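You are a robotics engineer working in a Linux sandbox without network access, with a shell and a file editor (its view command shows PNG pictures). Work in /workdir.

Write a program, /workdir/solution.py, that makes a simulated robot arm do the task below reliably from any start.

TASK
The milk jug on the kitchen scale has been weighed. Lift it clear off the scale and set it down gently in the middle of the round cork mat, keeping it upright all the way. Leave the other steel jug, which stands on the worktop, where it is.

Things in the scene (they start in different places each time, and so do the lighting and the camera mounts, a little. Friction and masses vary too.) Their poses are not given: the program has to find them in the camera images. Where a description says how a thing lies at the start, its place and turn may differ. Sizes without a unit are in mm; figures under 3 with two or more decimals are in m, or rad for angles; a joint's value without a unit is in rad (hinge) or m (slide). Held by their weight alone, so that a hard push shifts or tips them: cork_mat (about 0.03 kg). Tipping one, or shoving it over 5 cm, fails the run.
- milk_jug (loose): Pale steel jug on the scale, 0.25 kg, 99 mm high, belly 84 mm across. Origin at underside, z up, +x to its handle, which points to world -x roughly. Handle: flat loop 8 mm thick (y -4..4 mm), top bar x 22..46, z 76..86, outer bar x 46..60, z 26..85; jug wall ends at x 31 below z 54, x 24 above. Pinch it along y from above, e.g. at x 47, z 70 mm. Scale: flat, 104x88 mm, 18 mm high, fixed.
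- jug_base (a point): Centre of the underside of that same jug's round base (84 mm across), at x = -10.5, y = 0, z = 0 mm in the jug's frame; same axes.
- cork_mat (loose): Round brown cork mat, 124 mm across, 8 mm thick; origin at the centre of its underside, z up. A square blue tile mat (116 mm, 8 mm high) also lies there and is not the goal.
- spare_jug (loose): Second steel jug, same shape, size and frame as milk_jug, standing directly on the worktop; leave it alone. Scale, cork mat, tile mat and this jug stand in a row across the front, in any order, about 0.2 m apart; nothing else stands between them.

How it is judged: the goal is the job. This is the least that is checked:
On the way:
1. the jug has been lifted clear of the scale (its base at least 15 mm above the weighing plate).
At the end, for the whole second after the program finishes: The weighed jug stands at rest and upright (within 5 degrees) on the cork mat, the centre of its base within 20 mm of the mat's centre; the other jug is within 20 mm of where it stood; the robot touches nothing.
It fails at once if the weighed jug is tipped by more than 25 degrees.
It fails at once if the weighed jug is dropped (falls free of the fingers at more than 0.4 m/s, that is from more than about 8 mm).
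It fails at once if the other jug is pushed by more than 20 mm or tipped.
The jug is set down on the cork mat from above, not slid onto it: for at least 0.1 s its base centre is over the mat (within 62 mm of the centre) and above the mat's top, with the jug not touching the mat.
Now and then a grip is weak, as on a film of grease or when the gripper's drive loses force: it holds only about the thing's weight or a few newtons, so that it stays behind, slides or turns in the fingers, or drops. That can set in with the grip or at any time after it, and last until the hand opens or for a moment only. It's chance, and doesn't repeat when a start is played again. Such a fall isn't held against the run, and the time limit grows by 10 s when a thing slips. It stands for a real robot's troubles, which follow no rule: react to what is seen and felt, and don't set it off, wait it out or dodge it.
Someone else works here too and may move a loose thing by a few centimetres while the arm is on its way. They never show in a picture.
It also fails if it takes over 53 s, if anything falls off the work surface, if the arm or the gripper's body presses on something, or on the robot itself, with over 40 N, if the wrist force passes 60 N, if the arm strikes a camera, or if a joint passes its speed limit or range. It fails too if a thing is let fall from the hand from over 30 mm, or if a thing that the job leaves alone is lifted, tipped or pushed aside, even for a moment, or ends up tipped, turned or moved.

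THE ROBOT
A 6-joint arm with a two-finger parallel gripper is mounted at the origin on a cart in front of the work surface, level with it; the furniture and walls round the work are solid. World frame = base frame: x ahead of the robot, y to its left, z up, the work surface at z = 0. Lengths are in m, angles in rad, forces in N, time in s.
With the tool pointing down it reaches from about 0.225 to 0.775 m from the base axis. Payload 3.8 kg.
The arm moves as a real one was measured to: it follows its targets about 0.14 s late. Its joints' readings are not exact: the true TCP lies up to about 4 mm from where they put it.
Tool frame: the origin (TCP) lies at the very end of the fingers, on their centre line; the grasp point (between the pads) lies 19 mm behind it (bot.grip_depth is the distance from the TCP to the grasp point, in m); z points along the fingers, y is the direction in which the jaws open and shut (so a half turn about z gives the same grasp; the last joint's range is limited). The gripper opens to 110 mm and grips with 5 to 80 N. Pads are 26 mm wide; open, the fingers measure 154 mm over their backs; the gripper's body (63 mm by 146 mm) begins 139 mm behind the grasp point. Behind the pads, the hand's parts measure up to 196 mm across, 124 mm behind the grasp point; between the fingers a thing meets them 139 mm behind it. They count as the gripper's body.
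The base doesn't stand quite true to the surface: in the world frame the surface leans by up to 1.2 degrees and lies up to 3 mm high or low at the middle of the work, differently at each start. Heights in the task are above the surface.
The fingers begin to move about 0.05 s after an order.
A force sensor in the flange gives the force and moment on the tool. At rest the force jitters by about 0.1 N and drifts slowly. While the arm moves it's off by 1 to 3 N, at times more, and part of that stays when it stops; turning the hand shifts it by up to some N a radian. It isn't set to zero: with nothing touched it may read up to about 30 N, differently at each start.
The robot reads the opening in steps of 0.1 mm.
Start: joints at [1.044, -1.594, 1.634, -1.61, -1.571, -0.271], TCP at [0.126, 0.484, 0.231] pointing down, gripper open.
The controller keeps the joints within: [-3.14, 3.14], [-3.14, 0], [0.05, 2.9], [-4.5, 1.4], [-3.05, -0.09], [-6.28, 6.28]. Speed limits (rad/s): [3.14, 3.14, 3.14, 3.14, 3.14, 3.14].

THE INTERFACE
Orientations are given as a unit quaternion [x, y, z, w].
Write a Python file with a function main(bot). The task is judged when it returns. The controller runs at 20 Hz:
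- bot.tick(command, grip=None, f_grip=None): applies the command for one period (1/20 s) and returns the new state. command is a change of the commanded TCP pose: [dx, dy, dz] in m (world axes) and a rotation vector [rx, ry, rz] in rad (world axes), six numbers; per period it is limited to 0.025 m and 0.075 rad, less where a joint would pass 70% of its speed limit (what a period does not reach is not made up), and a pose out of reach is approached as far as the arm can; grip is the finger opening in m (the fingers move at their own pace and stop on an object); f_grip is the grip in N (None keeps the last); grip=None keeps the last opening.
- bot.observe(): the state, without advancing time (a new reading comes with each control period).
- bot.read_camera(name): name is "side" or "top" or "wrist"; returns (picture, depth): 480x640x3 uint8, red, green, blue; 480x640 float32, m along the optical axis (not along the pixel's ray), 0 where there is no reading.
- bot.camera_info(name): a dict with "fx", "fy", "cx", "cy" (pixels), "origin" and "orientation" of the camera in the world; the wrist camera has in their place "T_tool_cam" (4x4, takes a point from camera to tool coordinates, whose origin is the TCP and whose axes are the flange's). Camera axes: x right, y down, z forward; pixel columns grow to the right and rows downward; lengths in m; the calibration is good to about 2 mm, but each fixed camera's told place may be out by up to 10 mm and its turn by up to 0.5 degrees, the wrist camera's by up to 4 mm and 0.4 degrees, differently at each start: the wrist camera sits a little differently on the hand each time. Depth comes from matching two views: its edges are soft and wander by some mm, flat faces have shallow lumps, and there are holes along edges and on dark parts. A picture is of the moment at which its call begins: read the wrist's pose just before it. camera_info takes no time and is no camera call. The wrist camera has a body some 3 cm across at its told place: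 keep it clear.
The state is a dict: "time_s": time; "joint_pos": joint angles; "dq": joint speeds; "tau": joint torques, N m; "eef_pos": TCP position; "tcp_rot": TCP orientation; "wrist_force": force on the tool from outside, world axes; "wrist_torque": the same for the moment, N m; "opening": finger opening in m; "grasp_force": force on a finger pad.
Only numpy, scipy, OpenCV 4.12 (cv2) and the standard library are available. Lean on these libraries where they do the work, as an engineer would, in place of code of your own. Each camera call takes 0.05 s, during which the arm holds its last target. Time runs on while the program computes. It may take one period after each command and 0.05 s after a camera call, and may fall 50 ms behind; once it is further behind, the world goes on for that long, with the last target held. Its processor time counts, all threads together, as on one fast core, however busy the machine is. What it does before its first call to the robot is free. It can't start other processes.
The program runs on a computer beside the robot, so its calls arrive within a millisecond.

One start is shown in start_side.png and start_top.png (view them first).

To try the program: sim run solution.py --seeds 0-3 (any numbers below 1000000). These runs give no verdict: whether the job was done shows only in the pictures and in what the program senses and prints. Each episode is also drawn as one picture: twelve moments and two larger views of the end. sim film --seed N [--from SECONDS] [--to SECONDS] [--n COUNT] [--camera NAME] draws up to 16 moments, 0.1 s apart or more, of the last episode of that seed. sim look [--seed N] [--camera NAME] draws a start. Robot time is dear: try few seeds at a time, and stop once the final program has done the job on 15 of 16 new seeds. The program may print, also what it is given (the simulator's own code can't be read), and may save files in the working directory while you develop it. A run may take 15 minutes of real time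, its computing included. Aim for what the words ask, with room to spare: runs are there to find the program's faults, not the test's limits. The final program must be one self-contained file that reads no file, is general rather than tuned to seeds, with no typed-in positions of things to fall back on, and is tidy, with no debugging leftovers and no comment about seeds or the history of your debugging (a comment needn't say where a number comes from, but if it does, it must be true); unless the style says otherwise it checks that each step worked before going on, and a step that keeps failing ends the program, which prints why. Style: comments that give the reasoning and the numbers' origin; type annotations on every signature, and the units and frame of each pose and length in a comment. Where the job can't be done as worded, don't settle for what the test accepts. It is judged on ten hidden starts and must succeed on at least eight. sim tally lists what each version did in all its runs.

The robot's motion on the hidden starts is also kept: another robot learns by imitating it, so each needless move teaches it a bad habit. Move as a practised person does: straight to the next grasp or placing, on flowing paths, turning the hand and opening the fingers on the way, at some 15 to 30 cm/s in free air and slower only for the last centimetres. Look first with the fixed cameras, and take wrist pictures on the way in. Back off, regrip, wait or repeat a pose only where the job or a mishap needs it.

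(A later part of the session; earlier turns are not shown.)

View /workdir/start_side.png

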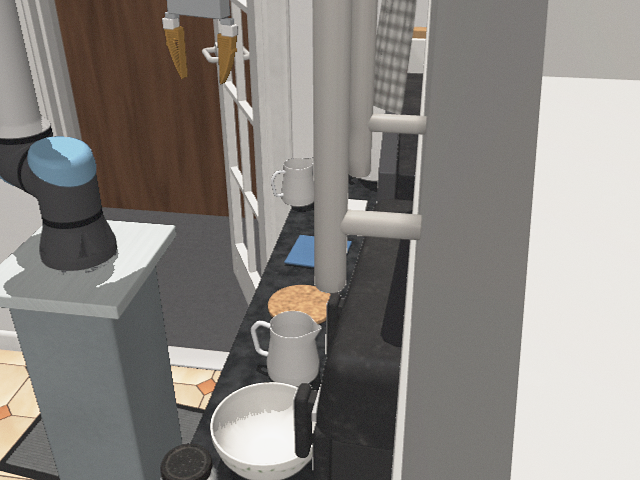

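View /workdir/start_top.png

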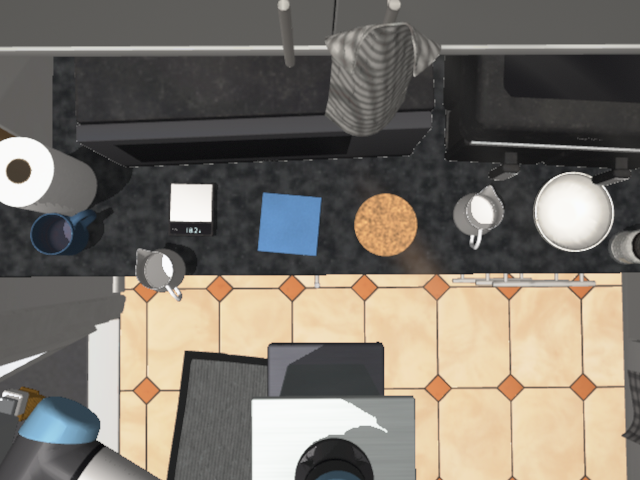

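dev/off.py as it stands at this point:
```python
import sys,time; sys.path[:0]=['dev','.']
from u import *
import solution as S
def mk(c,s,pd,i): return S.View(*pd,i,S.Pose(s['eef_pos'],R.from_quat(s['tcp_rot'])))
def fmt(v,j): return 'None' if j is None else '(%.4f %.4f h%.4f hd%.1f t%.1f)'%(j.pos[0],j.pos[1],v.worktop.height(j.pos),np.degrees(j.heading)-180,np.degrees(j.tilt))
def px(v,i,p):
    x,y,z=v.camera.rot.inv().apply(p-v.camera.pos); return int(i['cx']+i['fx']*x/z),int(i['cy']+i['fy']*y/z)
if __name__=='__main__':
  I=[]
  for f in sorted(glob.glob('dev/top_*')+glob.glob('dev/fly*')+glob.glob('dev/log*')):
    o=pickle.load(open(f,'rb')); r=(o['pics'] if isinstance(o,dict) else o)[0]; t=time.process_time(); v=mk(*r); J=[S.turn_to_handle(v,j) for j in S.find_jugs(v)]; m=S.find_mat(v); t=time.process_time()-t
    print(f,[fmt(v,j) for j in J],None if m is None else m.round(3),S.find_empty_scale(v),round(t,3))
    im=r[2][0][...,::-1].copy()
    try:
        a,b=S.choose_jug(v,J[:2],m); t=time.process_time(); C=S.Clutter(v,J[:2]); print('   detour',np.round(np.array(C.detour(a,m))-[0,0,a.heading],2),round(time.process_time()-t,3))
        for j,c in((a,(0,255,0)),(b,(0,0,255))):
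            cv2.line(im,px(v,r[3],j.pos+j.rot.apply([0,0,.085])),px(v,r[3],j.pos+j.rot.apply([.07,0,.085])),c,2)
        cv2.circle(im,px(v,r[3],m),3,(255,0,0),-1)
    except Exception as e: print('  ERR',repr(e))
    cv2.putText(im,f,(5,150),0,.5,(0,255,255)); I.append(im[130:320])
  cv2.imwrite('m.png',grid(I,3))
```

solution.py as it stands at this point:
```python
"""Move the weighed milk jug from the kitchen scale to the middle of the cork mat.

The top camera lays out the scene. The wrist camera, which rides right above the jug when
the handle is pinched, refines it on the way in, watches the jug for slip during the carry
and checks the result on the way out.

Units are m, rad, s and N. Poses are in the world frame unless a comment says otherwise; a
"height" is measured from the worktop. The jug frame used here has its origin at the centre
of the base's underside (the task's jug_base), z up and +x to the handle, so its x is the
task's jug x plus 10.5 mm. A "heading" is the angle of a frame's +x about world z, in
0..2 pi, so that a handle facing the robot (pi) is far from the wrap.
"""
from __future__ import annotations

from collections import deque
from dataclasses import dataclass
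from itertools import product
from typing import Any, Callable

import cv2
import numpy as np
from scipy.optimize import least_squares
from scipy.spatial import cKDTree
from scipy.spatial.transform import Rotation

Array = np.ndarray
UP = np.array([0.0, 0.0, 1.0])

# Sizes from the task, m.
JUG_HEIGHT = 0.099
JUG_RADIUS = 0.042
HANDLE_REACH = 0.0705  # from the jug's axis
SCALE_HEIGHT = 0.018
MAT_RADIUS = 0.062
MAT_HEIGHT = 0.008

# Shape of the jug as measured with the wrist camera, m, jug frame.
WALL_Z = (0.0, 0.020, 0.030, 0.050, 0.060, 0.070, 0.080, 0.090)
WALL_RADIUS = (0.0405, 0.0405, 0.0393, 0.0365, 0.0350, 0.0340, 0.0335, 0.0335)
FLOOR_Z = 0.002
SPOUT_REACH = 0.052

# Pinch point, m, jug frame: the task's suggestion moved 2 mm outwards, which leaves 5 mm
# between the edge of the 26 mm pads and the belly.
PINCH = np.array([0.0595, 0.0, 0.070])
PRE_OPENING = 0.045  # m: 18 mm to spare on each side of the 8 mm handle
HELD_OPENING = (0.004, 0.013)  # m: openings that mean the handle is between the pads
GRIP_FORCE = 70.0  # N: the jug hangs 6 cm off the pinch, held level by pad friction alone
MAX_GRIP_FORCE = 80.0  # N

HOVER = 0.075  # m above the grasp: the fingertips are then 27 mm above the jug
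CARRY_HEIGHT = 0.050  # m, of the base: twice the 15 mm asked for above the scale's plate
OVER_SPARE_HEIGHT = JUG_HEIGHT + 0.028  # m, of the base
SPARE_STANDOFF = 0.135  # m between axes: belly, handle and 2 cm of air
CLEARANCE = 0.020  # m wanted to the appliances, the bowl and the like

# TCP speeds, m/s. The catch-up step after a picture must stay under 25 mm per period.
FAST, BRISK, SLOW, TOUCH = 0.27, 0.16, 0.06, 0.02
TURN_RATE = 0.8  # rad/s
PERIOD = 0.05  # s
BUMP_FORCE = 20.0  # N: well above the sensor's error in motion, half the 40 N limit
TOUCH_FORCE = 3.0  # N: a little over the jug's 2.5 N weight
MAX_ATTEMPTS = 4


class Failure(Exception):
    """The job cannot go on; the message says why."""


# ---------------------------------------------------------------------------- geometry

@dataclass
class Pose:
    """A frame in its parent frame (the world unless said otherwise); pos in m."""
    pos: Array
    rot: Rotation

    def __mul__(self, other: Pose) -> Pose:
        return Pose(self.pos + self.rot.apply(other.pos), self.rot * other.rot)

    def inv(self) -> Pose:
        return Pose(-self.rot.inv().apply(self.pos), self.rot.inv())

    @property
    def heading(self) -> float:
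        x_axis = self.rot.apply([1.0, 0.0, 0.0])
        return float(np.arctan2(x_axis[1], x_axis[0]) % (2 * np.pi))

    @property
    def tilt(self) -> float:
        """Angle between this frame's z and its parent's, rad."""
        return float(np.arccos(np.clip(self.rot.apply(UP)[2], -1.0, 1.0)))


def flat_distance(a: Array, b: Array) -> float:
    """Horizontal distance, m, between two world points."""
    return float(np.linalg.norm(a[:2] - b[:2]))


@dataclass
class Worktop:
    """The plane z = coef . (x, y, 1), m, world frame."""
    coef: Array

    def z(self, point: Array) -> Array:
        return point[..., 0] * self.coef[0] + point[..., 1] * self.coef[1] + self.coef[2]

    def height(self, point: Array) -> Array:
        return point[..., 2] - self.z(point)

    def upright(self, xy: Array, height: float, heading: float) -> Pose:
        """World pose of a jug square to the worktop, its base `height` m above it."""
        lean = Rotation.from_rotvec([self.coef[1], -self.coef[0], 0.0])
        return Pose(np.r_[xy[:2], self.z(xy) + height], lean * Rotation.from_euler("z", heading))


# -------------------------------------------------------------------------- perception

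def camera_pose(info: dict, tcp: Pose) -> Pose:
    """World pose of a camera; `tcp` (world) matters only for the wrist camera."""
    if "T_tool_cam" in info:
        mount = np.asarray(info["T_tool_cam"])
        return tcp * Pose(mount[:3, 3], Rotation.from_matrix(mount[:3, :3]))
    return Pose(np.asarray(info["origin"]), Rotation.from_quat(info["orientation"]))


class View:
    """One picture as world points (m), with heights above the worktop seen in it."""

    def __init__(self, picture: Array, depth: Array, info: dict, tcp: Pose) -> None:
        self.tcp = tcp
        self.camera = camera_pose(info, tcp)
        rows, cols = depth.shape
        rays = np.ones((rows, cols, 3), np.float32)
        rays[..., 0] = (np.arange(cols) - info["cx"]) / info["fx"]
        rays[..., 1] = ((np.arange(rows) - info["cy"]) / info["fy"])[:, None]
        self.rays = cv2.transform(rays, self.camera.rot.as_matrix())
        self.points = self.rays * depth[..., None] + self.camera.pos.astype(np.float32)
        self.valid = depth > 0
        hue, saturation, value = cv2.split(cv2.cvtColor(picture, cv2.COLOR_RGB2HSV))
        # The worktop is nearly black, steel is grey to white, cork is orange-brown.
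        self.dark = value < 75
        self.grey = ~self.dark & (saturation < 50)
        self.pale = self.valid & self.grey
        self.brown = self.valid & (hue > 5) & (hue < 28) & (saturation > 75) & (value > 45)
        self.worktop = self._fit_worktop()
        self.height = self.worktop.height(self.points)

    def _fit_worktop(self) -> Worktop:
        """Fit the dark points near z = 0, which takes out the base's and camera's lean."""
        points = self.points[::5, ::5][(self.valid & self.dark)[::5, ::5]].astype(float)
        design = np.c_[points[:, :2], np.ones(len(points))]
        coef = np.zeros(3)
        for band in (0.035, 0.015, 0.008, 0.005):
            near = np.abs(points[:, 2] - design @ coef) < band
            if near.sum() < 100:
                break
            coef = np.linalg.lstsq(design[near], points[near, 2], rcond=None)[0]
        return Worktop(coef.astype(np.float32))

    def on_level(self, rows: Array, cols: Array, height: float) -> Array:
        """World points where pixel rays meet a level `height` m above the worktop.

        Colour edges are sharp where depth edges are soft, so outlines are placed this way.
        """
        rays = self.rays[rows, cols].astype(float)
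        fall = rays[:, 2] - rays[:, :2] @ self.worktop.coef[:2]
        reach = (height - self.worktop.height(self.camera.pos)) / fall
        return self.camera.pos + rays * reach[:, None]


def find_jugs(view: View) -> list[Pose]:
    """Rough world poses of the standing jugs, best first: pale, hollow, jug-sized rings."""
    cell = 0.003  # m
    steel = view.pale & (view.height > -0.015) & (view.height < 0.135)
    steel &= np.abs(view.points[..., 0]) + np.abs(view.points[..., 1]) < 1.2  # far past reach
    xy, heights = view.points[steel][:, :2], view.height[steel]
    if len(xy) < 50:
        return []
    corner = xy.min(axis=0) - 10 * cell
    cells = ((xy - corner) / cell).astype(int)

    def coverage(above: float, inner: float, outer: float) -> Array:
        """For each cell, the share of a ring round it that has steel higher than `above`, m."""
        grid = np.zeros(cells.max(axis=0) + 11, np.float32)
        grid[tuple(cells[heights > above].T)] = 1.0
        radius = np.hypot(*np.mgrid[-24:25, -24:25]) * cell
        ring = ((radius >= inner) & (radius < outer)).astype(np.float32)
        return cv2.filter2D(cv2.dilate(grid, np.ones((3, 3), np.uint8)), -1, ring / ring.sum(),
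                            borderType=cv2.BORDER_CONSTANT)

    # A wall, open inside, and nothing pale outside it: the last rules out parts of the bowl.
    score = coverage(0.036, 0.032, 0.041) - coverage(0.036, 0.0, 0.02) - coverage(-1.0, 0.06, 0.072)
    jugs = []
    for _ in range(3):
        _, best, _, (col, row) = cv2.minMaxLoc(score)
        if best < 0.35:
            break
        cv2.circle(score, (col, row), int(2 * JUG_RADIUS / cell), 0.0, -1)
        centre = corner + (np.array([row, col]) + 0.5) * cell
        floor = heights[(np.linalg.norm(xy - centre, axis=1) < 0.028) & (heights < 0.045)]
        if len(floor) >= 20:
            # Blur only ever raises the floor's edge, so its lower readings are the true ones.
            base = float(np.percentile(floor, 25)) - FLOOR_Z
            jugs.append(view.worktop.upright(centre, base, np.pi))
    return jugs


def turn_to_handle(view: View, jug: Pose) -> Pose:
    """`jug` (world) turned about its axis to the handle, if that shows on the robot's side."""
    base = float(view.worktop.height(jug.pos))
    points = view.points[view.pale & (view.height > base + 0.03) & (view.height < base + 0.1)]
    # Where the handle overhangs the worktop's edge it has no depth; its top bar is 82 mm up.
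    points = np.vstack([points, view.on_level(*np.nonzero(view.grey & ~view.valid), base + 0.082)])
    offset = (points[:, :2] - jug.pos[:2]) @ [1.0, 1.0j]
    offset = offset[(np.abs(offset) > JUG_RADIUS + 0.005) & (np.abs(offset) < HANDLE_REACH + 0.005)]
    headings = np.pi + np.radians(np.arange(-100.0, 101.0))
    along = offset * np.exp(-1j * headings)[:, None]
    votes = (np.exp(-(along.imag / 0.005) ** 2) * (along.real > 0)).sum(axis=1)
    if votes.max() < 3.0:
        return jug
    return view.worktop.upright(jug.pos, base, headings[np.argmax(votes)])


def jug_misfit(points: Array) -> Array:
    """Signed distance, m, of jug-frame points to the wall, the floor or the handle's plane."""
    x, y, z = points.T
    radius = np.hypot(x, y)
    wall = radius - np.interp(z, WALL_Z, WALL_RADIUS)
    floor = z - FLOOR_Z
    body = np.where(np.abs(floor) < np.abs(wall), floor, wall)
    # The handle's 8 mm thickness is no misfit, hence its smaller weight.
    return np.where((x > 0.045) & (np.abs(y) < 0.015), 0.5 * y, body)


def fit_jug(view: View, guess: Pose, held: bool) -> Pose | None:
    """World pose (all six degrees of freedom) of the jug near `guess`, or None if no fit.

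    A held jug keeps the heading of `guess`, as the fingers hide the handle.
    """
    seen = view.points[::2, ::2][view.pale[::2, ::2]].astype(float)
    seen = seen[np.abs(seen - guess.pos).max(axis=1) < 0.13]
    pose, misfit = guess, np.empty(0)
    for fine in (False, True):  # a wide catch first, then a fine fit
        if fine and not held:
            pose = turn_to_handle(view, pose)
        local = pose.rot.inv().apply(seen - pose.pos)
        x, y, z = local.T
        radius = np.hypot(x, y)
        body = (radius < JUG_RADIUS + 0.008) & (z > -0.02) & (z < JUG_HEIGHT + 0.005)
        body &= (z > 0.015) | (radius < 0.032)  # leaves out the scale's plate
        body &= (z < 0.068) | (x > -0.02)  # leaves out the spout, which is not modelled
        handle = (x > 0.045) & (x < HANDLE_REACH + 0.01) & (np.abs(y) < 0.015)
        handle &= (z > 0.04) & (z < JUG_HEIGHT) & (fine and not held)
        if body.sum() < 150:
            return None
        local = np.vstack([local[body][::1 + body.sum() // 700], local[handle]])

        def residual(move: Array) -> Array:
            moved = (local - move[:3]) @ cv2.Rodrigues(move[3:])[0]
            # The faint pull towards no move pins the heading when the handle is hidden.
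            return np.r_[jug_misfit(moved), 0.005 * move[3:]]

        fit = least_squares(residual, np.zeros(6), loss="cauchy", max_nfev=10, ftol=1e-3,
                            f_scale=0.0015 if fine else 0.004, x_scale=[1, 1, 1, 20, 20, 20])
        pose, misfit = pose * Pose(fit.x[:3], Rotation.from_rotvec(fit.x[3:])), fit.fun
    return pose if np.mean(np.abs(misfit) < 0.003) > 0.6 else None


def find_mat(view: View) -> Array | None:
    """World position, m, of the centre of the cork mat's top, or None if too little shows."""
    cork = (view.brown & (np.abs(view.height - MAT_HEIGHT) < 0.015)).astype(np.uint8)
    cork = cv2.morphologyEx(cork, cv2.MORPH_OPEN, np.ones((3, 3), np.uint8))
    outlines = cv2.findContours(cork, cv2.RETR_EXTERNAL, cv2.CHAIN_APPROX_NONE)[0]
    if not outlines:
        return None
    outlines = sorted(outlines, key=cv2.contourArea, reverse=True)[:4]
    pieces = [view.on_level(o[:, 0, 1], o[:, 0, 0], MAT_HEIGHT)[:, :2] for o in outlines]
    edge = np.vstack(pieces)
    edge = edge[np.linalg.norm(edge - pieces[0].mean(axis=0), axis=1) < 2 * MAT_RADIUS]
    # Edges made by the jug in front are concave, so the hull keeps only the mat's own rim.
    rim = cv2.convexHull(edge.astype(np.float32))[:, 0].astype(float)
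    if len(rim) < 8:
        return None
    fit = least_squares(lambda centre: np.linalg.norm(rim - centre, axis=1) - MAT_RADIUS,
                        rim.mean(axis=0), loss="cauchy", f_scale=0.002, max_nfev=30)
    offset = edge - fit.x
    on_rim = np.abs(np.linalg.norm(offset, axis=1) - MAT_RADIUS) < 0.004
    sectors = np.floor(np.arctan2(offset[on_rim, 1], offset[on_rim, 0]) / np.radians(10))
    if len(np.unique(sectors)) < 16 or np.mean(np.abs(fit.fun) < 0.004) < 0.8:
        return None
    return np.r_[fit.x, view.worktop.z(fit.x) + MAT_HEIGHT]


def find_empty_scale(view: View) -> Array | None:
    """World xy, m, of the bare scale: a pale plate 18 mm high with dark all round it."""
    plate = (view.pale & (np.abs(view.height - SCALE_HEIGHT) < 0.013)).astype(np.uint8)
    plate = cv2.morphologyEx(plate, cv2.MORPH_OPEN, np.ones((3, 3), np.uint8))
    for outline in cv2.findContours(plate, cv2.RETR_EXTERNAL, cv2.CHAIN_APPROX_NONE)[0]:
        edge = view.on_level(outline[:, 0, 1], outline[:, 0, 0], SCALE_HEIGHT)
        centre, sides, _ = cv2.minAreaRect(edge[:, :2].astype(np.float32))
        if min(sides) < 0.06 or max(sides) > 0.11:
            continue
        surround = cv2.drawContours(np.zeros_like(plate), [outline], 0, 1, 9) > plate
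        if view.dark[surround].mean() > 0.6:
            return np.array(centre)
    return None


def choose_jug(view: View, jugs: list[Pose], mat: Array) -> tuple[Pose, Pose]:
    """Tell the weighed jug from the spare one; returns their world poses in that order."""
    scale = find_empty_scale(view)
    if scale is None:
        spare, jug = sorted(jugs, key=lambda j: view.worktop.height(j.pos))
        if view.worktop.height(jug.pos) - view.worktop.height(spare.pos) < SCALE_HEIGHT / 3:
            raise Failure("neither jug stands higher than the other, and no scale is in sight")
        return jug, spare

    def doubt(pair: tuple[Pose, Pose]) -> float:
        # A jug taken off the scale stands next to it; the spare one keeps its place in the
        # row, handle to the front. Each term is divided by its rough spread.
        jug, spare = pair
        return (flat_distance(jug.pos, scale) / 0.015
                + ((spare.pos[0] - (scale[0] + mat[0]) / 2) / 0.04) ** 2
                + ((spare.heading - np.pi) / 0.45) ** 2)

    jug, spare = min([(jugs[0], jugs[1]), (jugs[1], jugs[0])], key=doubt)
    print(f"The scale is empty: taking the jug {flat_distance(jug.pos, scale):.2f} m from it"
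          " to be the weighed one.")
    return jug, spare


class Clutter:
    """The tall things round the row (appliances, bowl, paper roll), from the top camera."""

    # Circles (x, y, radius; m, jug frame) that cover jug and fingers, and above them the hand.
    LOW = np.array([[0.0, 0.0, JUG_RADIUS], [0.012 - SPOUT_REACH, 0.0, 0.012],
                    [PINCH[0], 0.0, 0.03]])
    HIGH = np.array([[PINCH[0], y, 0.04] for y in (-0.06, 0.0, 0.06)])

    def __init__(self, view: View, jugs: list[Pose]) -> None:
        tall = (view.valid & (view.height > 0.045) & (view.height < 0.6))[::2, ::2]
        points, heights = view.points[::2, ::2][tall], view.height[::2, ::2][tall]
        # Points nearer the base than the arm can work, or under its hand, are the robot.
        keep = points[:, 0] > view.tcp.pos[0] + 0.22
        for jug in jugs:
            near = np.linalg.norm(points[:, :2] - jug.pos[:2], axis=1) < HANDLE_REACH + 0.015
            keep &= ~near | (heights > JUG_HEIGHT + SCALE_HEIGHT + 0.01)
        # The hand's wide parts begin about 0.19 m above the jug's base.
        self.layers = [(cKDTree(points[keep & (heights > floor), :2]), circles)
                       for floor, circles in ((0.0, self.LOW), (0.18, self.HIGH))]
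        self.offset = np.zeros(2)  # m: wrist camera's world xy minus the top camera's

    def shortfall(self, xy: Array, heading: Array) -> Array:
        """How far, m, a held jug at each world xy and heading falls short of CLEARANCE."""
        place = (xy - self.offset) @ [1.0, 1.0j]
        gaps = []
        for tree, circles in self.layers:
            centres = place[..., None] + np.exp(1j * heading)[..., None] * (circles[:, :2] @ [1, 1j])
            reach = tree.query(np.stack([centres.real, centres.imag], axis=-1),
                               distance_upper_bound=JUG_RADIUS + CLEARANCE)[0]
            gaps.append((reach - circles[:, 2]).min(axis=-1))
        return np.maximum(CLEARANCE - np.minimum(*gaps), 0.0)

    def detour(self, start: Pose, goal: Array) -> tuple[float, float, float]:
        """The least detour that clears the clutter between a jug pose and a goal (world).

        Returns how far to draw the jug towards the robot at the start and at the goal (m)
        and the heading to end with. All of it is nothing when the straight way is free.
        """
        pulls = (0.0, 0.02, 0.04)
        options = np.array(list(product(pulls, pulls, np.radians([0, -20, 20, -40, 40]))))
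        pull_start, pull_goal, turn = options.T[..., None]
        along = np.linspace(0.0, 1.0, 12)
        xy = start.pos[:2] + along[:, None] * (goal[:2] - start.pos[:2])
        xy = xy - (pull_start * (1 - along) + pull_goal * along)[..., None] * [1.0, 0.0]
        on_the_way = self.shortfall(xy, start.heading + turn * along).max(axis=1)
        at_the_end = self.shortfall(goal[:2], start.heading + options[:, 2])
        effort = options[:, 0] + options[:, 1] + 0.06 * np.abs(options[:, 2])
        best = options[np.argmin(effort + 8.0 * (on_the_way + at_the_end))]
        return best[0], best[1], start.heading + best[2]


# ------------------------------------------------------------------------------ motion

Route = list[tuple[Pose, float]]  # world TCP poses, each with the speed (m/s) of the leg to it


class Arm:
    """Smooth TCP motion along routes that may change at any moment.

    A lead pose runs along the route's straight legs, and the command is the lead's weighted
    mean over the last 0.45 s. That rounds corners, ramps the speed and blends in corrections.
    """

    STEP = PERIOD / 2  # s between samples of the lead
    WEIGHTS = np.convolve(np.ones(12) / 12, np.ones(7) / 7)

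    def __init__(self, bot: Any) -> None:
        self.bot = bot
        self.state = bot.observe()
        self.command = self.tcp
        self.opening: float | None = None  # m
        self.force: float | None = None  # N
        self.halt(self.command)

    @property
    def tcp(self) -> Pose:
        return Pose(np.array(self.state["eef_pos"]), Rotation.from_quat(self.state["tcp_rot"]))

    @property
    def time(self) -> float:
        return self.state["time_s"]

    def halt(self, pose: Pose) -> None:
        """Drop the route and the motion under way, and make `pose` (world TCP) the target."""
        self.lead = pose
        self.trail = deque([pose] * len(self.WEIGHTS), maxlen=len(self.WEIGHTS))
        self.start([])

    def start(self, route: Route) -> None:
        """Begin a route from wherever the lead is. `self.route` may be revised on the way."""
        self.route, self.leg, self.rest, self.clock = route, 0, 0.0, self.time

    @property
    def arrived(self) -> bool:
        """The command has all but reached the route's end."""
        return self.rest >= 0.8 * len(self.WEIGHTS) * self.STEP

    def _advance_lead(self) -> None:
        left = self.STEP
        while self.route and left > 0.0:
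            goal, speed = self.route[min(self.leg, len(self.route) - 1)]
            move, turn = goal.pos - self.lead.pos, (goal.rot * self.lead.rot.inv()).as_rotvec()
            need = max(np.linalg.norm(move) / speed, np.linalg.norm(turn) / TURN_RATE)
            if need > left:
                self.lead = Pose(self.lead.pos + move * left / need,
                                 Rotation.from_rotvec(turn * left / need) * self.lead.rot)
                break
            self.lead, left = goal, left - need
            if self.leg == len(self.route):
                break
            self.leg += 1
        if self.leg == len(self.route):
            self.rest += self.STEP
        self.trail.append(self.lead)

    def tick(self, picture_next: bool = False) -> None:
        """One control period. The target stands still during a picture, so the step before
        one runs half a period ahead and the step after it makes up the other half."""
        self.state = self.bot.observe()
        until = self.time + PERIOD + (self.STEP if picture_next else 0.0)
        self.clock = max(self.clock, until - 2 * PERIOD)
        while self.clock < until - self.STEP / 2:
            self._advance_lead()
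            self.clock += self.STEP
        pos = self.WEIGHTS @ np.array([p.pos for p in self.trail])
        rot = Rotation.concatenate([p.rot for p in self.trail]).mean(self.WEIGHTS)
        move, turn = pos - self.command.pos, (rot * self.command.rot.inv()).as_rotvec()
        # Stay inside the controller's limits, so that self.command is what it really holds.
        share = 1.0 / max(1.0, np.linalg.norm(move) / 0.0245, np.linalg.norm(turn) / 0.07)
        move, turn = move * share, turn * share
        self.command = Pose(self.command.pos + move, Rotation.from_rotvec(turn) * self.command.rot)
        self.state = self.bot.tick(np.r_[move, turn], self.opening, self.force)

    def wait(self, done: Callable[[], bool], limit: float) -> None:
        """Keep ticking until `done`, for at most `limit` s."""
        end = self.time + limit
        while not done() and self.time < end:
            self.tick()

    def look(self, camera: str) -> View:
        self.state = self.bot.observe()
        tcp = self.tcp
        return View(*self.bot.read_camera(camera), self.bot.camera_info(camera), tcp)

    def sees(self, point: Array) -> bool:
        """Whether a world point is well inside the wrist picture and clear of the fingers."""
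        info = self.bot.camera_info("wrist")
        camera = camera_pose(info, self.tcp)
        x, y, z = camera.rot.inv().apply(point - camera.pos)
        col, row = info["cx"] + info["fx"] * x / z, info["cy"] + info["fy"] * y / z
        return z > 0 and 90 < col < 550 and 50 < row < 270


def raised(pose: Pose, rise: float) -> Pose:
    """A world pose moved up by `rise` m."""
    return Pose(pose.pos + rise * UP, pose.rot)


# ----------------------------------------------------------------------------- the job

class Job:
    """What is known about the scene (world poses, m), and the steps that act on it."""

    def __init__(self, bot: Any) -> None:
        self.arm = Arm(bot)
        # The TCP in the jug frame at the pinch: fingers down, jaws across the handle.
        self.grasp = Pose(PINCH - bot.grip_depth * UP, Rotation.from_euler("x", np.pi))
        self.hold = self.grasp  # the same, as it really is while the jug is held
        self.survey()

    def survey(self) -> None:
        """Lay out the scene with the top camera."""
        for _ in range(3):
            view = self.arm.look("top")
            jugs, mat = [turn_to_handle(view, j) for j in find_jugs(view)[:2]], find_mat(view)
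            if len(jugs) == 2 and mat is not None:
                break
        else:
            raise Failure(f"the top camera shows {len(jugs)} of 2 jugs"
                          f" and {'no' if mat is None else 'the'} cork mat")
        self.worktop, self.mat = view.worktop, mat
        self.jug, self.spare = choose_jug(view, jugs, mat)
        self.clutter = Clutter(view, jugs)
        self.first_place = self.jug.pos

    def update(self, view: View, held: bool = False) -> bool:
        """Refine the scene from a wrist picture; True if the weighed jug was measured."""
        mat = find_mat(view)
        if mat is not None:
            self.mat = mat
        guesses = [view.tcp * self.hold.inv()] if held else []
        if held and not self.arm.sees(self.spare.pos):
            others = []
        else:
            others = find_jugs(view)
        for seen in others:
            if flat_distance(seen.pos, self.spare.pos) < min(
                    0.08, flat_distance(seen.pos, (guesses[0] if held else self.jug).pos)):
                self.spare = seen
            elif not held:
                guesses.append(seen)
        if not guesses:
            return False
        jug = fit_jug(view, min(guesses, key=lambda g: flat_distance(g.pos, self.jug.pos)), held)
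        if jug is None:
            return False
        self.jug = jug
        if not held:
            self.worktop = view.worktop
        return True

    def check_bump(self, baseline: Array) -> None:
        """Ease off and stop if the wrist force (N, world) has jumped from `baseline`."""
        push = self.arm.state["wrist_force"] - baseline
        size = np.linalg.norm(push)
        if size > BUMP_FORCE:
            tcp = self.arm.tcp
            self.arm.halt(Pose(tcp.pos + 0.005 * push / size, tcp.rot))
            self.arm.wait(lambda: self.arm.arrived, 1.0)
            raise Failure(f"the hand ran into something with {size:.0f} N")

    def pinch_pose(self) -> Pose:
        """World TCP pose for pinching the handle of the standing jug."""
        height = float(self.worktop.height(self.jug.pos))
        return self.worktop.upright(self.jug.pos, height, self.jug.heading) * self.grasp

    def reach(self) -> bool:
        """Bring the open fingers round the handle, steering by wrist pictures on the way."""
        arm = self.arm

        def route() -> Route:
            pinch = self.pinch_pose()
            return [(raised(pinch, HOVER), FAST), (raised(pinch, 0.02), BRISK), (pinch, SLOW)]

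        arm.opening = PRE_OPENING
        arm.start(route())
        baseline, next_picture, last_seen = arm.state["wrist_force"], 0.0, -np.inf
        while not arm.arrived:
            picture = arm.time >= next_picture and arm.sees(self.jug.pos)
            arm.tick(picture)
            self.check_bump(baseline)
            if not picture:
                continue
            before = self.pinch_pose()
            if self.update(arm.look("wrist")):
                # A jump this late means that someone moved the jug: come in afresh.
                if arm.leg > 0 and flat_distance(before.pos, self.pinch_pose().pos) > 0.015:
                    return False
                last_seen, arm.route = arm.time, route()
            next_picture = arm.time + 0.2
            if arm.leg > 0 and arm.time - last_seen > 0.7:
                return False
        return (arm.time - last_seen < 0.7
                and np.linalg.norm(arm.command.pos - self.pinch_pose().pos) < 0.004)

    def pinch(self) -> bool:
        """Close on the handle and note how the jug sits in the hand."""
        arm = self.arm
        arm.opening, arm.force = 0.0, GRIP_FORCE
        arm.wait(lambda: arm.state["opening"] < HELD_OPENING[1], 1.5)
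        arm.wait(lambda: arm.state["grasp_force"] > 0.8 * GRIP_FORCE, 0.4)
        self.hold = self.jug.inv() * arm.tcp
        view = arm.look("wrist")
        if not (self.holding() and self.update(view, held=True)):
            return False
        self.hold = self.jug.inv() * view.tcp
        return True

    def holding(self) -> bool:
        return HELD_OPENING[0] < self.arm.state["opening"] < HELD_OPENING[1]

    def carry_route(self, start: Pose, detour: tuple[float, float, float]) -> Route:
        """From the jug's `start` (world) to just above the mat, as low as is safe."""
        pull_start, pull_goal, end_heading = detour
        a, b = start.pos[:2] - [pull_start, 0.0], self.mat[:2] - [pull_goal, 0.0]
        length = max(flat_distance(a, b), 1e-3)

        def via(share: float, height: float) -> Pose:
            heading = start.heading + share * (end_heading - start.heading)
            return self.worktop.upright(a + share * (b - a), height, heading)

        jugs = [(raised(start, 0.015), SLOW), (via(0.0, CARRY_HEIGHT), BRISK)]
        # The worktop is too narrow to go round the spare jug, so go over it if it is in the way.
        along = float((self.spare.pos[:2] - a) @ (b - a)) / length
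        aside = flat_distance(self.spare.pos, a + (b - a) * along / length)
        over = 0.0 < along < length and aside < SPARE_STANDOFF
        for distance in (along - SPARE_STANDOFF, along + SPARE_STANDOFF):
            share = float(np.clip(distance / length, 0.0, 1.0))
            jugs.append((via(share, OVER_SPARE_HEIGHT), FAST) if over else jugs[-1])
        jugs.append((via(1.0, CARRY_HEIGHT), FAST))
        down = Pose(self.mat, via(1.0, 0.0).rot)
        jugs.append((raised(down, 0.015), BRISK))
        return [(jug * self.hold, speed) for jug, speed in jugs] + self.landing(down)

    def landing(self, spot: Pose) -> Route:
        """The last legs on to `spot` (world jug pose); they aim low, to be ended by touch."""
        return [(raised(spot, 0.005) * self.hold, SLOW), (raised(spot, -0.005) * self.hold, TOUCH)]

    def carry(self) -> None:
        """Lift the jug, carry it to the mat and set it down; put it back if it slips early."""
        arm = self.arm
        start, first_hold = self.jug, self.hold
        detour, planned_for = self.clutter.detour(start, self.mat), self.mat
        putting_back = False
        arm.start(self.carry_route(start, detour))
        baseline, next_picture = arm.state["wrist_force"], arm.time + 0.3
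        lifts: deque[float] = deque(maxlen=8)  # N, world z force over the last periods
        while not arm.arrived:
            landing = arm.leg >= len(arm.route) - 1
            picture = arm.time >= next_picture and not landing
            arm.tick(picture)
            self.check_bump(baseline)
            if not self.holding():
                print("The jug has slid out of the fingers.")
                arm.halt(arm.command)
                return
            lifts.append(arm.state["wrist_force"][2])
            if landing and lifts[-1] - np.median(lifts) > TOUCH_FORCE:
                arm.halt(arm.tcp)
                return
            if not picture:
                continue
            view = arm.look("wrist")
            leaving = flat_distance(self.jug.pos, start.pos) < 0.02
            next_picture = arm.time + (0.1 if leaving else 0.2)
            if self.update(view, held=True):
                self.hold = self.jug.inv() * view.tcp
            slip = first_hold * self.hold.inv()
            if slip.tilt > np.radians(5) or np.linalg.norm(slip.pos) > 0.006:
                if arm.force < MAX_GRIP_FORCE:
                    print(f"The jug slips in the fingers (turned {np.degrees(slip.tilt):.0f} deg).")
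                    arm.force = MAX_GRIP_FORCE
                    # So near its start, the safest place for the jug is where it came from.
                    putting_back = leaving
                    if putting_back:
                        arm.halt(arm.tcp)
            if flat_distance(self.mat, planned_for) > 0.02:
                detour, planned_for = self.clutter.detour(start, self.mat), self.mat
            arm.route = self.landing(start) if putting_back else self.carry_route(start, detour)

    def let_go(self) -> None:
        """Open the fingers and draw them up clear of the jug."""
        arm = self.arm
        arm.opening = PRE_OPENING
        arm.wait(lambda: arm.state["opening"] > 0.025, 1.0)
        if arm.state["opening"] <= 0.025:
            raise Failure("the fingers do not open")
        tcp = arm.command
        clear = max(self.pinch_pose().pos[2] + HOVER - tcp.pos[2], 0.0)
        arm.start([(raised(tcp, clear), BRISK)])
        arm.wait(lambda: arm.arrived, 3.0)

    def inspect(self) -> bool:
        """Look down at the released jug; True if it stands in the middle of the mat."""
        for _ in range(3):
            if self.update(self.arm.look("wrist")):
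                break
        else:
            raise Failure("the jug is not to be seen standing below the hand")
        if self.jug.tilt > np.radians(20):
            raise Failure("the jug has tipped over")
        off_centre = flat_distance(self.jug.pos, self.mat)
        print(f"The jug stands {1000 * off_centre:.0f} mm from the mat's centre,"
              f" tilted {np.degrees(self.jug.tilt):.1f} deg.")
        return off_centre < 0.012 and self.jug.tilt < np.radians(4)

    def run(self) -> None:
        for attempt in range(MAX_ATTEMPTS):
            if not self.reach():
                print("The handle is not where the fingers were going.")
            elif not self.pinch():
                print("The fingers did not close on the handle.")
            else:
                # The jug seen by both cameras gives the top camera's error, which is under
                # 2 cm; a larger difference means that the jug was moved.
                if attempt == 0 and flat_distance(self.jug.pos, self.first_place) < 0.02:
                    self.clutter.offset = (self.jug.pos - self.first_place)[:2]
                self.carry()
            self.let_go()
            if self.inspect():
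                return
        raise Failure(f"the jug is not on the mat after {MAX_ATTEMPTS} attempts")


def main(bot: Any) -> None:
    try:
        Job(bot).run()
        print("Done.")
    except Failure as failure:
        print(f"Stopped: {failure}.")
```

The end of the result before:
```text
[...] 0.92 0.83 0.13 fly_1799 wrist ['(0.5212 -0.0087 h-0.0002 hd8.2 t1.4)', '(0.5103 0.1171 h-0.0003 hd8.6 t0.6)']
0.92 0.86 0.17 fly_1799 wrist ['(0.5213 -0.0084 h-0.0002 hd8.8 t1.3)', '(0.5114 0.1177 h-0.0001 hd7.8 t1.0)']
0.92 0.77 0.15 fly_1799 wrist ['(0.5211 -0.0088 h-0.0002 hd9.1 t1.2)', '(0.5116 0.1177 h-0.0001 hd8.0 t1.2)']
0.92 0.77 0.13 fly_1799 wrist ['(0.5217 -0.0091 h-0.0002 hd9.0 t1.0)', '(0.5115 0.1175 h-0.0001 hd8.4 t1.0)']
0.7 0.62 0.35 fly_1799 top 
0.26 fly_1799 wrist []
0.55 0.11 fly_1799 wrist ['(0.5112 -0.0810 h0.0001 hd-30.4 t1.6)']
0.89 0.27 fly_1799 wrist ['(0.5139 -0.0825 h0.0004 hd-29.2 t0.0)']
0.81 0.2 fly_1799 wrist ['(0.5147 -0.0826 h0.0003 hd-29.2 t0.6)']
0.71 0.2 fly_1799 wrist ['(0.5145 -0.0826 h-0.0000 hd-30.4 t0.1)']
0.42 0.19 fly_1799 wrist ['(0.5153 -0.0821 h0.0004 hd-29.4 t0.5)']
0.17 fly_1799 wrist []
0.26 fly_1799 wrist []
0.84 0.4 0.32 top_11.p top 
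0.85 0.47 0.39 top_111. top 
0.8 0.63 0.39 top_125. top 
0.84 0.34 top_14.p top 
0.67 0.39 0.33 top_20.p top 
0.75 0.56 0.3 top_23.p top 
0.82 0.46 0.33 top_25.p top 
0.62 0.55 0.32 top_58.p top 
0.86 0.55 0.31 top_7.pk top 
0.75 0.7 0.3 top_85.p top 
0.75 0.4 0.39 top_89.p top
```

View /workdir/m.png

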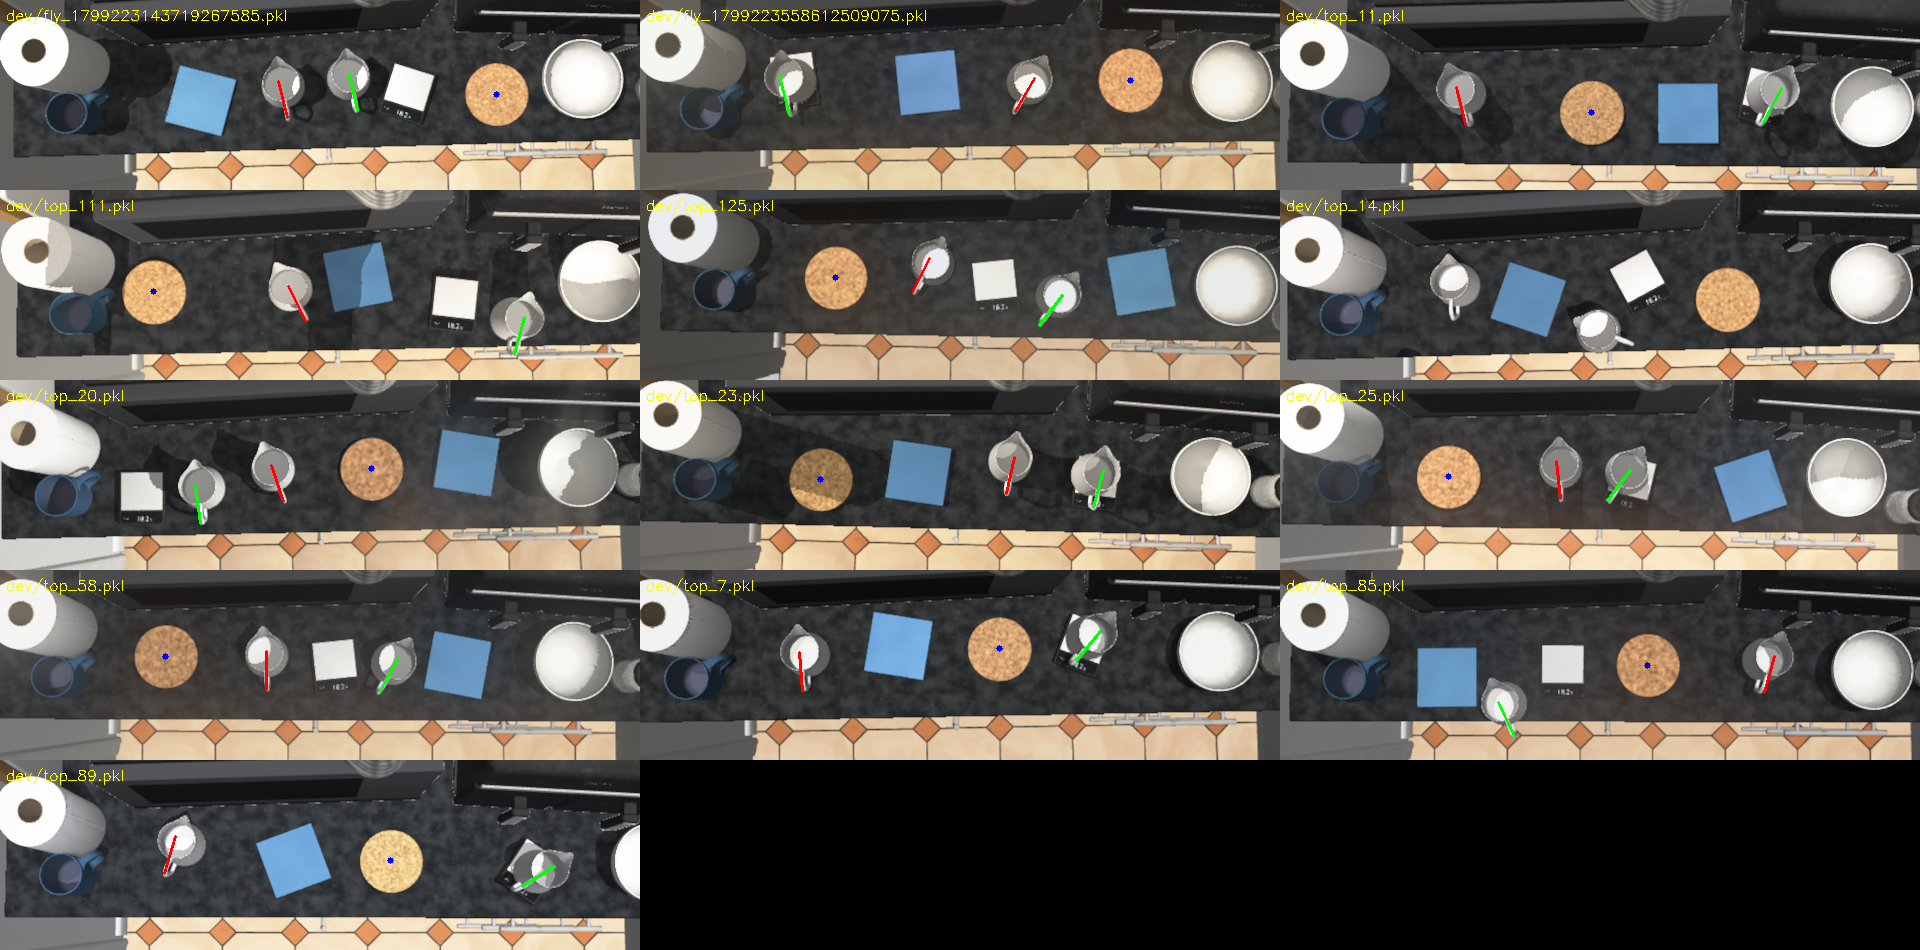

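```bash
cd /workdir; python3 - <<'E'
s=open('solution.py').read()
a=s.index('def find_empty_scale'); b=s.index('    if scale is None:')
s=s[:a]+'''def find_jugs_and_scale(view: View) -> tuple[list[Pose], Array | None]:
    """From the top camera: world poses of the jugs, and the scale's world xy if it is bare.

    Depth from that far is too soft for thin walls, so things are found as pale blobs, sized
    by the largest circle that fits in them. Depth only says which blob is what.
    """
    blobs = view.grey & ~(view.valid & ((view.height < -0.5) | (view.height > 0.2)))
    blobs = cv2.morphologyEx(blobs.astype(np.uint8), cv2.MORPH_CLOSE, np.ones((3, 3), np.uint8))
    size = cv2.distanceTransform(blobs, cv2.DIST_L2, cv2.DIST_MASK_PRECISE)  # pixels
    pixel = (view.worktop.height(view.camera.pos) - JUG_HEIGHT / 2) / view.focal  # m
    jugs, scale = [], None
    while True:
        _, radius, _, (col, row) = cv2.minMaxLoc(size)
        if radius * pixel < 0.033:  # the scale's plate gives about 0.038
            return jugs, scale
        inside = cv2.circle(np.zeros_like(blobs), (col, row), int(radius), 1, -1) > 0
        cv2.circle(size, (col, row), int(1.5 * radius), 0.0, -1)
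        centre = view.on_level(np.array([row]), np.array([col]), JUG_HEIGHT / 2)[0]
        heights = view.height[inside & view.valid & (view.height > -0.02)]
        # The bowl is larger than this; the robot's own cart lies nearer than this.
        if radius * pixel > 0.056 or np.linalg.norm(centre[:2]) < 0.3 or len(heights) < 200:
            continue
        # Blur only ever raises the edge of a jug's floor, so the low readings are the true ones.
        low, high = np.percentile(heights, [15, 97])
        print('blob',centre.round(3),round(radius*pixel,4),round(low,4),round(high,4)) #DBG
        if high - low < 0.02 and low > SCALE_HEIGHT / 3 and high < 2 * SCALE_HEIGHT:
            scale = view.on_level(np.array([row]), np.array([col]), SCALE_HEIGHT)[0, :2]
        elif high - low >= 0.02 and low < 2 * SCALE_HEIGHT and radius * pixel > 0.037:
            jugs.append(turn_to_handle(view, view.worktop.upright(centre, low, np.pi)))


def choose_jug(view: View, jugs: list[Pose], scale: Array | None, mat: Array) -> tuple[Pose, Pose]:
    """Tell the weighed jug from the spare one; returns their world poses in that order."""
'''+s[b:]
s=s.replace("jugs, mat = [turn_to_handle(view, j) for j in find_jugs(view)[:2]], find_mat(view)","(jugs, scale), mat = find_jugs_and_scale(view), find_mat(view)")
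s=s.replace("choose_jug(view, jugs, mat)","choose_jug(view, jugs, scale, mat)")
s=s.replace("        self.tcp = tcp\n","        self.tcp = tcp\n        self.focal = info[\"fx\"]  # pixels\n")
s=s.replace('"""Rough world poses of the standing jugs, best first: pale, hollow, jug-sized rings."""','"""From the wrist camera: rough world poses of standing jugs, as pale, jug-sized rings."""')
open('solution.py','w').write(s)
E
sed -i 's/J=\[S.turn_to_handle(v,j) for j in S.find_jugs(v)\]; m=/J,sc=S.find_jugs_and_scale(v); m=/; s/S.find_empty_scale(v)/sc/; s/choose_jug(v,J\[:2\],m)/choose_jug(v,J,sc,m)/' dev/off.py
export OMP_NUM_THREADS=1 OPENBLAS_NUM_THREADS=1; python3 dev/off.py; sed -i '/#DBG/d' solution.py
python3 - <<'E'
import cv2,numpy as np
for k in range(4,128):
    im=cv2.imread(f'/workdir/pics/look_{k+2}.png'); h,s,v=cv2.split(cv2.cvtColor(im,cv2.COLOR_BGR2HSV))
    b=cv2.morphologyEx(((v>=75)&(s<50)).astype(np.uint8),cv2.MORPH_CLOSE,np.ones((3,3),np.uint8)); d=cv2.distanceTransform(b,cv2.DIST_L2,0); d[:170]=0; d[290:]=0; d[:,:30]=0
    L=[]
    while True:
        _,r,_,(c,w)=cv2.minMaxLoc(d)
        if r*.0019<.028: break
        cv2.circle(d,(c,w),int(1.5*r),0,-1)
        if r*.0019<.06 and (c>100 or w>215): L.append((c,round(r*1.9)))
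    print(k,L,end=' | ' if k%3 else '\n')
E
```

```text
blob [ 0.533 -0.008  0.051] 0.0406 -0.001 0.0438
blob [0.521 0.12  0.053] 0.0404 -0.0001 0.0439
blob [ 0.51  -0.122  0.049] 0.037 0.0124 0.0229
blob [0.565 0.49  0.059] 0.0368 0.054 0.1809
dev/fly_1799223143719267585.pkl ['(0.5325 -0.0076 h-0.0010 hd11.0 t1.0)', '(0.5209 0.1196 h-0.0001 hd8.0 t1.0)'] [ 0.494 -0.301  0.004] [ 0.51258181 -0.12564416] 0.037
The scale is empty: taking the jug 0.12 m from it to be the weighed one.
   detour [0. 0. 0.] 0.013
blob [0.517 0.367 0.064] 0.0438 0.0199 0.0806
blob [ 0.498 -0.073  0.055] 0.0407 0.0028 0.0542
blob [0.543 0.49  0.066] 0.0373 0.0444 0.1864
dev/fly_1799223558612509075.pkl ['(0.5167 0.3666 h0.0199 hd6.0 t1.3)', '(0.4984 -0.0732 h0.0028 hd-27.0 t1.3)'] [ 0.501 -0.273  0.009] None 0.031
   detour [0.   0.02 0.  ] 0.016
blob [ 0.515 -0.266  0.053] 0.0429 0.0216 0.079
blob [0.511 0.309 0.049] 0.0409 0.0009 0.0605
blob [0.55  0.484 0.048] 0.0384 0.0415 0.1828
dev/top_11.pkl ['(0.5149 -0.2661 h0.0216 hd-20.0 t0.8)', '(0.5106 0.3086 h0.0009 hd15.0 t0.8)'] [0.478 0.065 0.009] None 0.028
   detour [0.02 0.   0.  ] 0.014
blob [ 0.44  -0.311  0.042] 0.043 0.0027 0.0623
blob [0.509 0.108 0.036] 0.0414 -0.0007 0.0467
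blob [ 0.485 -0.198  0.04 ] 0.0376 0.0141 0.0238
blob [0.562 0.479 0.031] 0.036 0.0302 0.1885
blob [0.537 0.662 0.029] 0.034 0.0195 0.1245
dev/top_111.pkl ['(0.4398 -0.3107 h0.0027 hd-7.0 t0.7)', '(0.5089 0.1083 h-0.0007 hd27.0 t0.7)'] [ 0.515  0.378 -0.009] [ 0.48617344 -0.20434826] 0.03
The scale is empty: taking the jug 0.12 m from it to be the weighed one.
   detour [0. 0. 0.] 0.013
blob [ 0.462 -0.127  0.056] 0.0407 0.0031 0.0467
blob [0.519 0.111 0.057] 0.0383 0.0022 0.0463
blob [ 0.49  -0.005  0.057] 0.0379 0.0135 0.0252
blob [0.544 0.487 0.059] 0.0365 0.0454 0.1889
dev/top_125.pkl ['(0.4623 -0.1272 h0.0031 hd-32.0 t0.8)', '(0.5187 0.1115 h0.0022 hd-32.0 t0.8)'] [0.492 0.304 0.016] [ 0.49260807 -0.0060453 ] 0.029
The scale is empty: taking the jug 0.12 m from it to be the weighed one.
   detour [0. 0. 0.] 0.014
blob [0.517 0.324 0.051] 0.0409 -0.0014 0.0599
blob [0.426 0.061 0.052] 0.0399 0.0015 0.0394
blob [0.555 0.497 0.05 ] 0.0395 0.0346 0.1878
blob [ 0.529 -0.016  0.054] 0.0373 0.0117 0.0227
dev/top_14.pkl ['(0.5172 0.3238 h-0.0014 hd-6.0 t0.8)', '(0.4257 0.0611 h0.0015 hd68.0 t0.8)', '(0.5547 0.4971 h0.0346 hd-8.0 t0.8)'] [ 0.483 -0.189  0.013] [ 0.53291494 -0.01784292] 0.032
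The scale is empty: taking the jug 0.13 m from it to be the weighed one.
   detour [0. 0. 0.] 0.014
blob [0.508 0.112 0.055] 0.0415 -0.0025 0.044
blob [0.477 0.247 0.052] 0.0411 0.0011 0.0455
blob [0.471 0.364 0.05 ] 0.038 0.012 0.0214
blob [0.561 0.475 0.048] 0.0374 0.0282 0.18
dev/top_20.pkl ['(0.5084 0.1118 h-0.0025 hd18.0 t1.0)', '(0.4765 0.2469 h0.0011 hd1.0 t1.0)', '(0.5605 0.4750 h0.0282 hd-4.0 t1.0)'] [ 0.509 -0.08   0.016] [0.47282049 0.37090161] 0.032
The scale is empty: taking the jug 0.12 m from it to be the weighed one.
   detour [0. 0. 0.] 0.014
blob [ 0.498 -0.237  0.054] 0.043 0.0188 0.0751
blob [ 0.524 -0.073  0.053] 0.0411 0.001 0.0548
blob [0.561 0.479 0.048] 0.0349 0.0236 0.1856
dev/top_23.pkl ['(0.4985 -0.2371 h0.0188 hd-11.0 t1.1)', '(0.5242 -0.0728 h0.0010 hd-7.0 t1.1)'] [0.483 0.296 0.007] None 0.027
   detour [0. 0. 0.] 0.013
blob [ 0.494 -0.023  0.038] 0.0425 0.017 0.0687
blob [0.502 0.108 0.037] 0.0409 0.0 0.0456
blob [0.545 0.481 0.033] 0.0334 0.031 0.1846
dev/top_25.pkl ['(0.4938 -0.0226 h0.0170 hd-33.0 t1.2)', '(0.5023 0.1082 h0.0000 hd3.0 t1.2)'] [ 0.479  0.328 -0.006] None 0.028
   detour [0. 0. 0.] 0.014
blob [0.518 0.12  0.041] 0.0411 -0.0008 0.0449
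blob [ 0.506 -0.122  0.039] 0.0407 -0.0 0.0503
blob [0.562 0.478 0.045] 0.0367 0.0388 0.1894
blob [ 0.512 -0.013  0.04 ] 0.0364 0.0118 0.0261
dev/top_58.pkl ['(0.5177 0.1204 h-0.0008 hd2.0 t0.7)', '(0.5057 -0.1224 h-0.0000 hd-28.0 t0.7)'] [0.515 0.319 0.002] [ 0.51380955 -0.01426428] 0.029
The scale is empty: taking the jug 0.11 m from it to be the weighed one.
   detour [0. 0. 0.] 0.013
blob [ 0.539 -0.217  0.046] 0.0411 0.0219 0.084
blob [0.513 0.31  0.054] 0.0409 0.0024 0.0584
blob [0.558 0.485 0.058] 0.0351 0.0474 0.1866
dev/top_7.pkl ['(0.5388 -0.2170 h0.0219 hd-35.0 t1.6)', '(0.5130 0.3097 h0.0024 hd-1.0 t1.6)'] [ 0.522 -0.054  0.007] None 0.028
   detour [0. 0. 0.] 0.014
blob [ 0.508 -0.269  0.041] 0.0406 0.001 0.0613
blob [0.428 0.227 0.04 ] 0.0406 0.0004 0.0469
blob [0.502 0.118 0.039] 0.038 0.011 0.0213
blob [0.562 0.483 0.037] 0.0347 0.042 0.1833
dev/top_85.pkl ['(0.5083 -0.2690 h0.0010 hd-6.0 t0.9)', '(0.4280 0.2265 h0.0004 hd21.0 t0.9)'] [ 0.502 -0.05  -0.001] [0.50379169 0.11969182] 0.028
The scale is empty: taking the jug 0.13 m from it to be the weighed one.
   detour [0. 0. 0.] 0.013
blob [ 0.497 -0.57   0.039] 0.0548 0.0089 0.0428
blob [ 0.481 -0.371  0.042] 0.0427 0.0221 0.0893
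blob [0.531 0.302 0.051] 0.0417 0.0021 0.056
blob [0.56  0.487 0.054] 0.0361 0.0453 0.1802
dev/top_89.pkl ['(0.4967 -0.5697 h0.0089 hd-38.0 t0.8)', '(0.4814 -0.3710 h0.0221 hd-51.0 t0.8)', '(0.5312 0.3025 h0.0021 hd-26.0 t0.8)'] [ 0.502 -0.098  0.004] None 0.031
  ERR ValueError('too many values to unpack (expected 2)')
4 [(290, 42), (380, 41)] | 5 [(213, 44), (472, 37)] | 6 [(486, 42), (279, 41), (636, 32), (30, 32), (56, 32), (82, 30), (107, 30)]
7 [(447, 42), (166, 41), (638, 30)] | 8 [(456, 44), (273, 40)] | 9 [(294, 43), (488, 40)]
10 [(389, 41), (166, 41), (636, 36), (639, 30)] | 11 [(489, 44), (182, 42)] | 12 [(490, 40), (381, 39)]
13 [(259, 44), (185, 42)] | 14 [(177, 42), (318, 41), (358, 38)] | 15 [(386, 44), (177, 41)]
16 [(457, 43), (387, 40)] | 17 [(151, 45), (388, 42)] | 18 [(389, 40), (288, 40), (227, 37)]
19 [(311, 40), (376, 40), (255, 37), (638, 30)] | 20 [(273, 41), (202, 41), (140, 38), (636, 32)] | 21 [(437, 42), (274, 40), (635, 30)]
22 [(412, 43), (185, 40)] | 23 [(455, 43), (370, 41), (30, 36), (59, 34), (87, 32)] | 24 [(214, 37), (483, 36)]
25 [(348, 42), (280, 41), (30, 30), (55, 28), (78, 28)] | 26 [(483, 44), (180, 41)] | 27 [(448, 43), (372, 40), (30, 38), (61, 36), (90, 36)]
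28 [(452, 43), (174, 42), (639, 28)] | 29 [(464, 43), (181, 41)] | 30 [(210, 43), (484, 40), (30, 34), (58, 34), (86, 32), (112, 32)]
31 [(468, 36), (185, 31), (636, 30)] | 32 [(275, 40), (468, 38)] | 33 [(189, 41), (482, 40)]
34 [(477, 42), (385, 41)] | 35 [(224, 43), (479, 43), (293, 33), (471, 31), (359, 30), (253, 29), (447, 28)] | 36 [(298, 43), (391, 41)]
37 [(429, 44), (490, 41)] | 38 [(305, 44), (391, 42)] | 39 [(405, 41), (287, 40)]
40 [(493, 42), (220, 42)] | 41 [(458, 48), (178, 41), (548, 33)] | 42 [(389, 43), (483, 42)]
43 [(371, 42), (485, 41)] | 44 [(452, 44), (292, 41), (639, 32)] | 45 [(257, 43), (376, 41)]
46 [(225, 40), (168, 37), (491, 29)] | 47 [(463, 45), (390, 41)] | 48 [(234, 42), (485, 40)]
49 [(337, 43), (185, 41)] | 50 [(456, 43), (185, 41), (639, 32)] | 51 [(452, 42), (163, 41), (30, 30), (55, 30), (80, 28)]
52 [(278, 44), (377, 41), (637, 32)] | 53 [(292, 41), (489, 41)] | 54 [(479, 43), (380, 40), (638, 30)]
55 [(266, 38), (191, 33), (638, 30)] | 56 [(167, 46), (278, 40)] | 57 [(330, 42), (493, 41)]
58 [(266, 41), (393, 41), (336, 36)] | 59 [(289, 42), (175, 42), (639, 32)] | 60 [(452, 47), (183, 42)]
61 [(264, 42), (186, 41)] | 62 [(470, 46), (378, 41)] | 63 [(369, 43), (484, 41)]
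64 [(455, 44), (194, 40)] | 65 [(444, 44), (275, 41)] | 66 [(501, 43), (282, 40)]
67 [(435, 42), (294, 40), (639, 32)] | 68 [(483, 41), (319, 41), (255, 36), (639, 28)] | 69 [(497, 43), (172, 40), (438, 37), (636, 30)]
70 [(169, 43), (269, 41)] | 71 [(374, 49), (284, 40), (90, 34), (342, 33), (30, 32), (56, 32), (117, 32), (638, 30)] | 72 [(342, 42), (278, 41)]
73 [(145, 42), (275, 40)] | 74 [(295, 43), (180, 42)] | 75 [(398, 42), (276, 39)]
76 [(639, 57), (316, 43), (188, 42), (30, 30), (55, 30), (80, 30), (105, 30)] | 77 [(454, 42), (179, 41), (30, 28), (53, 28), (76, 28), (99, 28)] | 78 [(147, 40), (481, 39)]
79 [(198, 43), (479, 42), (140, 38)] | 80 [(123, 42), (377, 41), (179, 38)] | 81 [(185, 42), (381, 40)]
82 [(371, 40), (480, 40), (637, 30)] | 83 [(185, 45), (293, 41)] | 84 [(449, 41), (179, 41), (506, 37)]
85 [(484, 41), (224, 41), (281, 38)] | 86 [(270, 42), (30, 42), (382, 41), (64, 40), (96, 38)] | 87 [(246, 43), (374, 41)]
88 [(499, 42), (185, 41)] | 89 [(639, 55), (536, 43), (183, 42)] | 90 [(453, 44), (272, 41), (30, 29), (53, 28), (76, 28)]
91 [(226, 43), (474, 41), (80, 34), (30, 32)] | 92 [(317, 42), (378, 41)] | 93 [(496, 41), (284, 40)]
94 [(340, 42), (485, 41), (30, 36), (59, 34), (87, 34), (115, 32)] | 95 [(184, 44), (272, 41)] | 96 [(195, 44), (480, 40), (30, 34), (58, 33), (94, 33)]
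97 [(328, 43), (163, 42), (639, 34)] | 98 [(161, 41), (386, 38)] | 99 [(367, 40), (273, 40)]
100 [(216, 44), (475, 41)] | 101 [(156, 42), (279, 40), (636, 30)] | 102 [(371, 42), (187, 41)]
103 [(238, 41), (171, 41)] | 104 [(285, 42), (342, 41), (404, 38)] | 105 [(233, 42), (391, 40)]
106 [(352, 43), (278, 41), (639, 32)] | 107 [(216, 44), (483, 42)] | 108 [(255, 44), (194, 41), (61, 29), (30, 28), (98, 28)]
109 [(407, 43), (480, 42)] | 110 [(462, 44), (278, 41), (639, 30)] | 111 [(514, 43), (290, 42), (453, 38)]
112 [(187, 42), (400, 42)] | 113 [(284, 40), (373, 40), (30, 38), (61, 38), (91, 36)] | 114 [(354, 42), (183, 40)]
115 [(368, 42), (282, 40)] | 116 [(455, 50), (166, 41), (499, 40), (494, 38)] | 117 [(174, 41), (487, 41), (30, 34), (57, 32), (83, 30), (108, 29)]
118 [(381, 40), (310, 40), (257, 37), (634, 30)] | 119 [(467, 40), (395, 40), (333, 37)] | 120 [(352, 42), (277, 40)]
121 [(448, 45), (273, 41), (639, 30)] | 122 [(496, 45), (175, 42), (639, 32), (639, 29)] | 123 [(297, 42), (181, 41), (30, 34), (58, 34), (86, 32)]
124 [(479, 46), (386, 40)] | 125 [(417, 41), (292, 38), (353, 38)] | 126 [(346, 43), (478, 42), (638, 32), (638, 32)]
127 [(166, 48), (290, 42)] |
```

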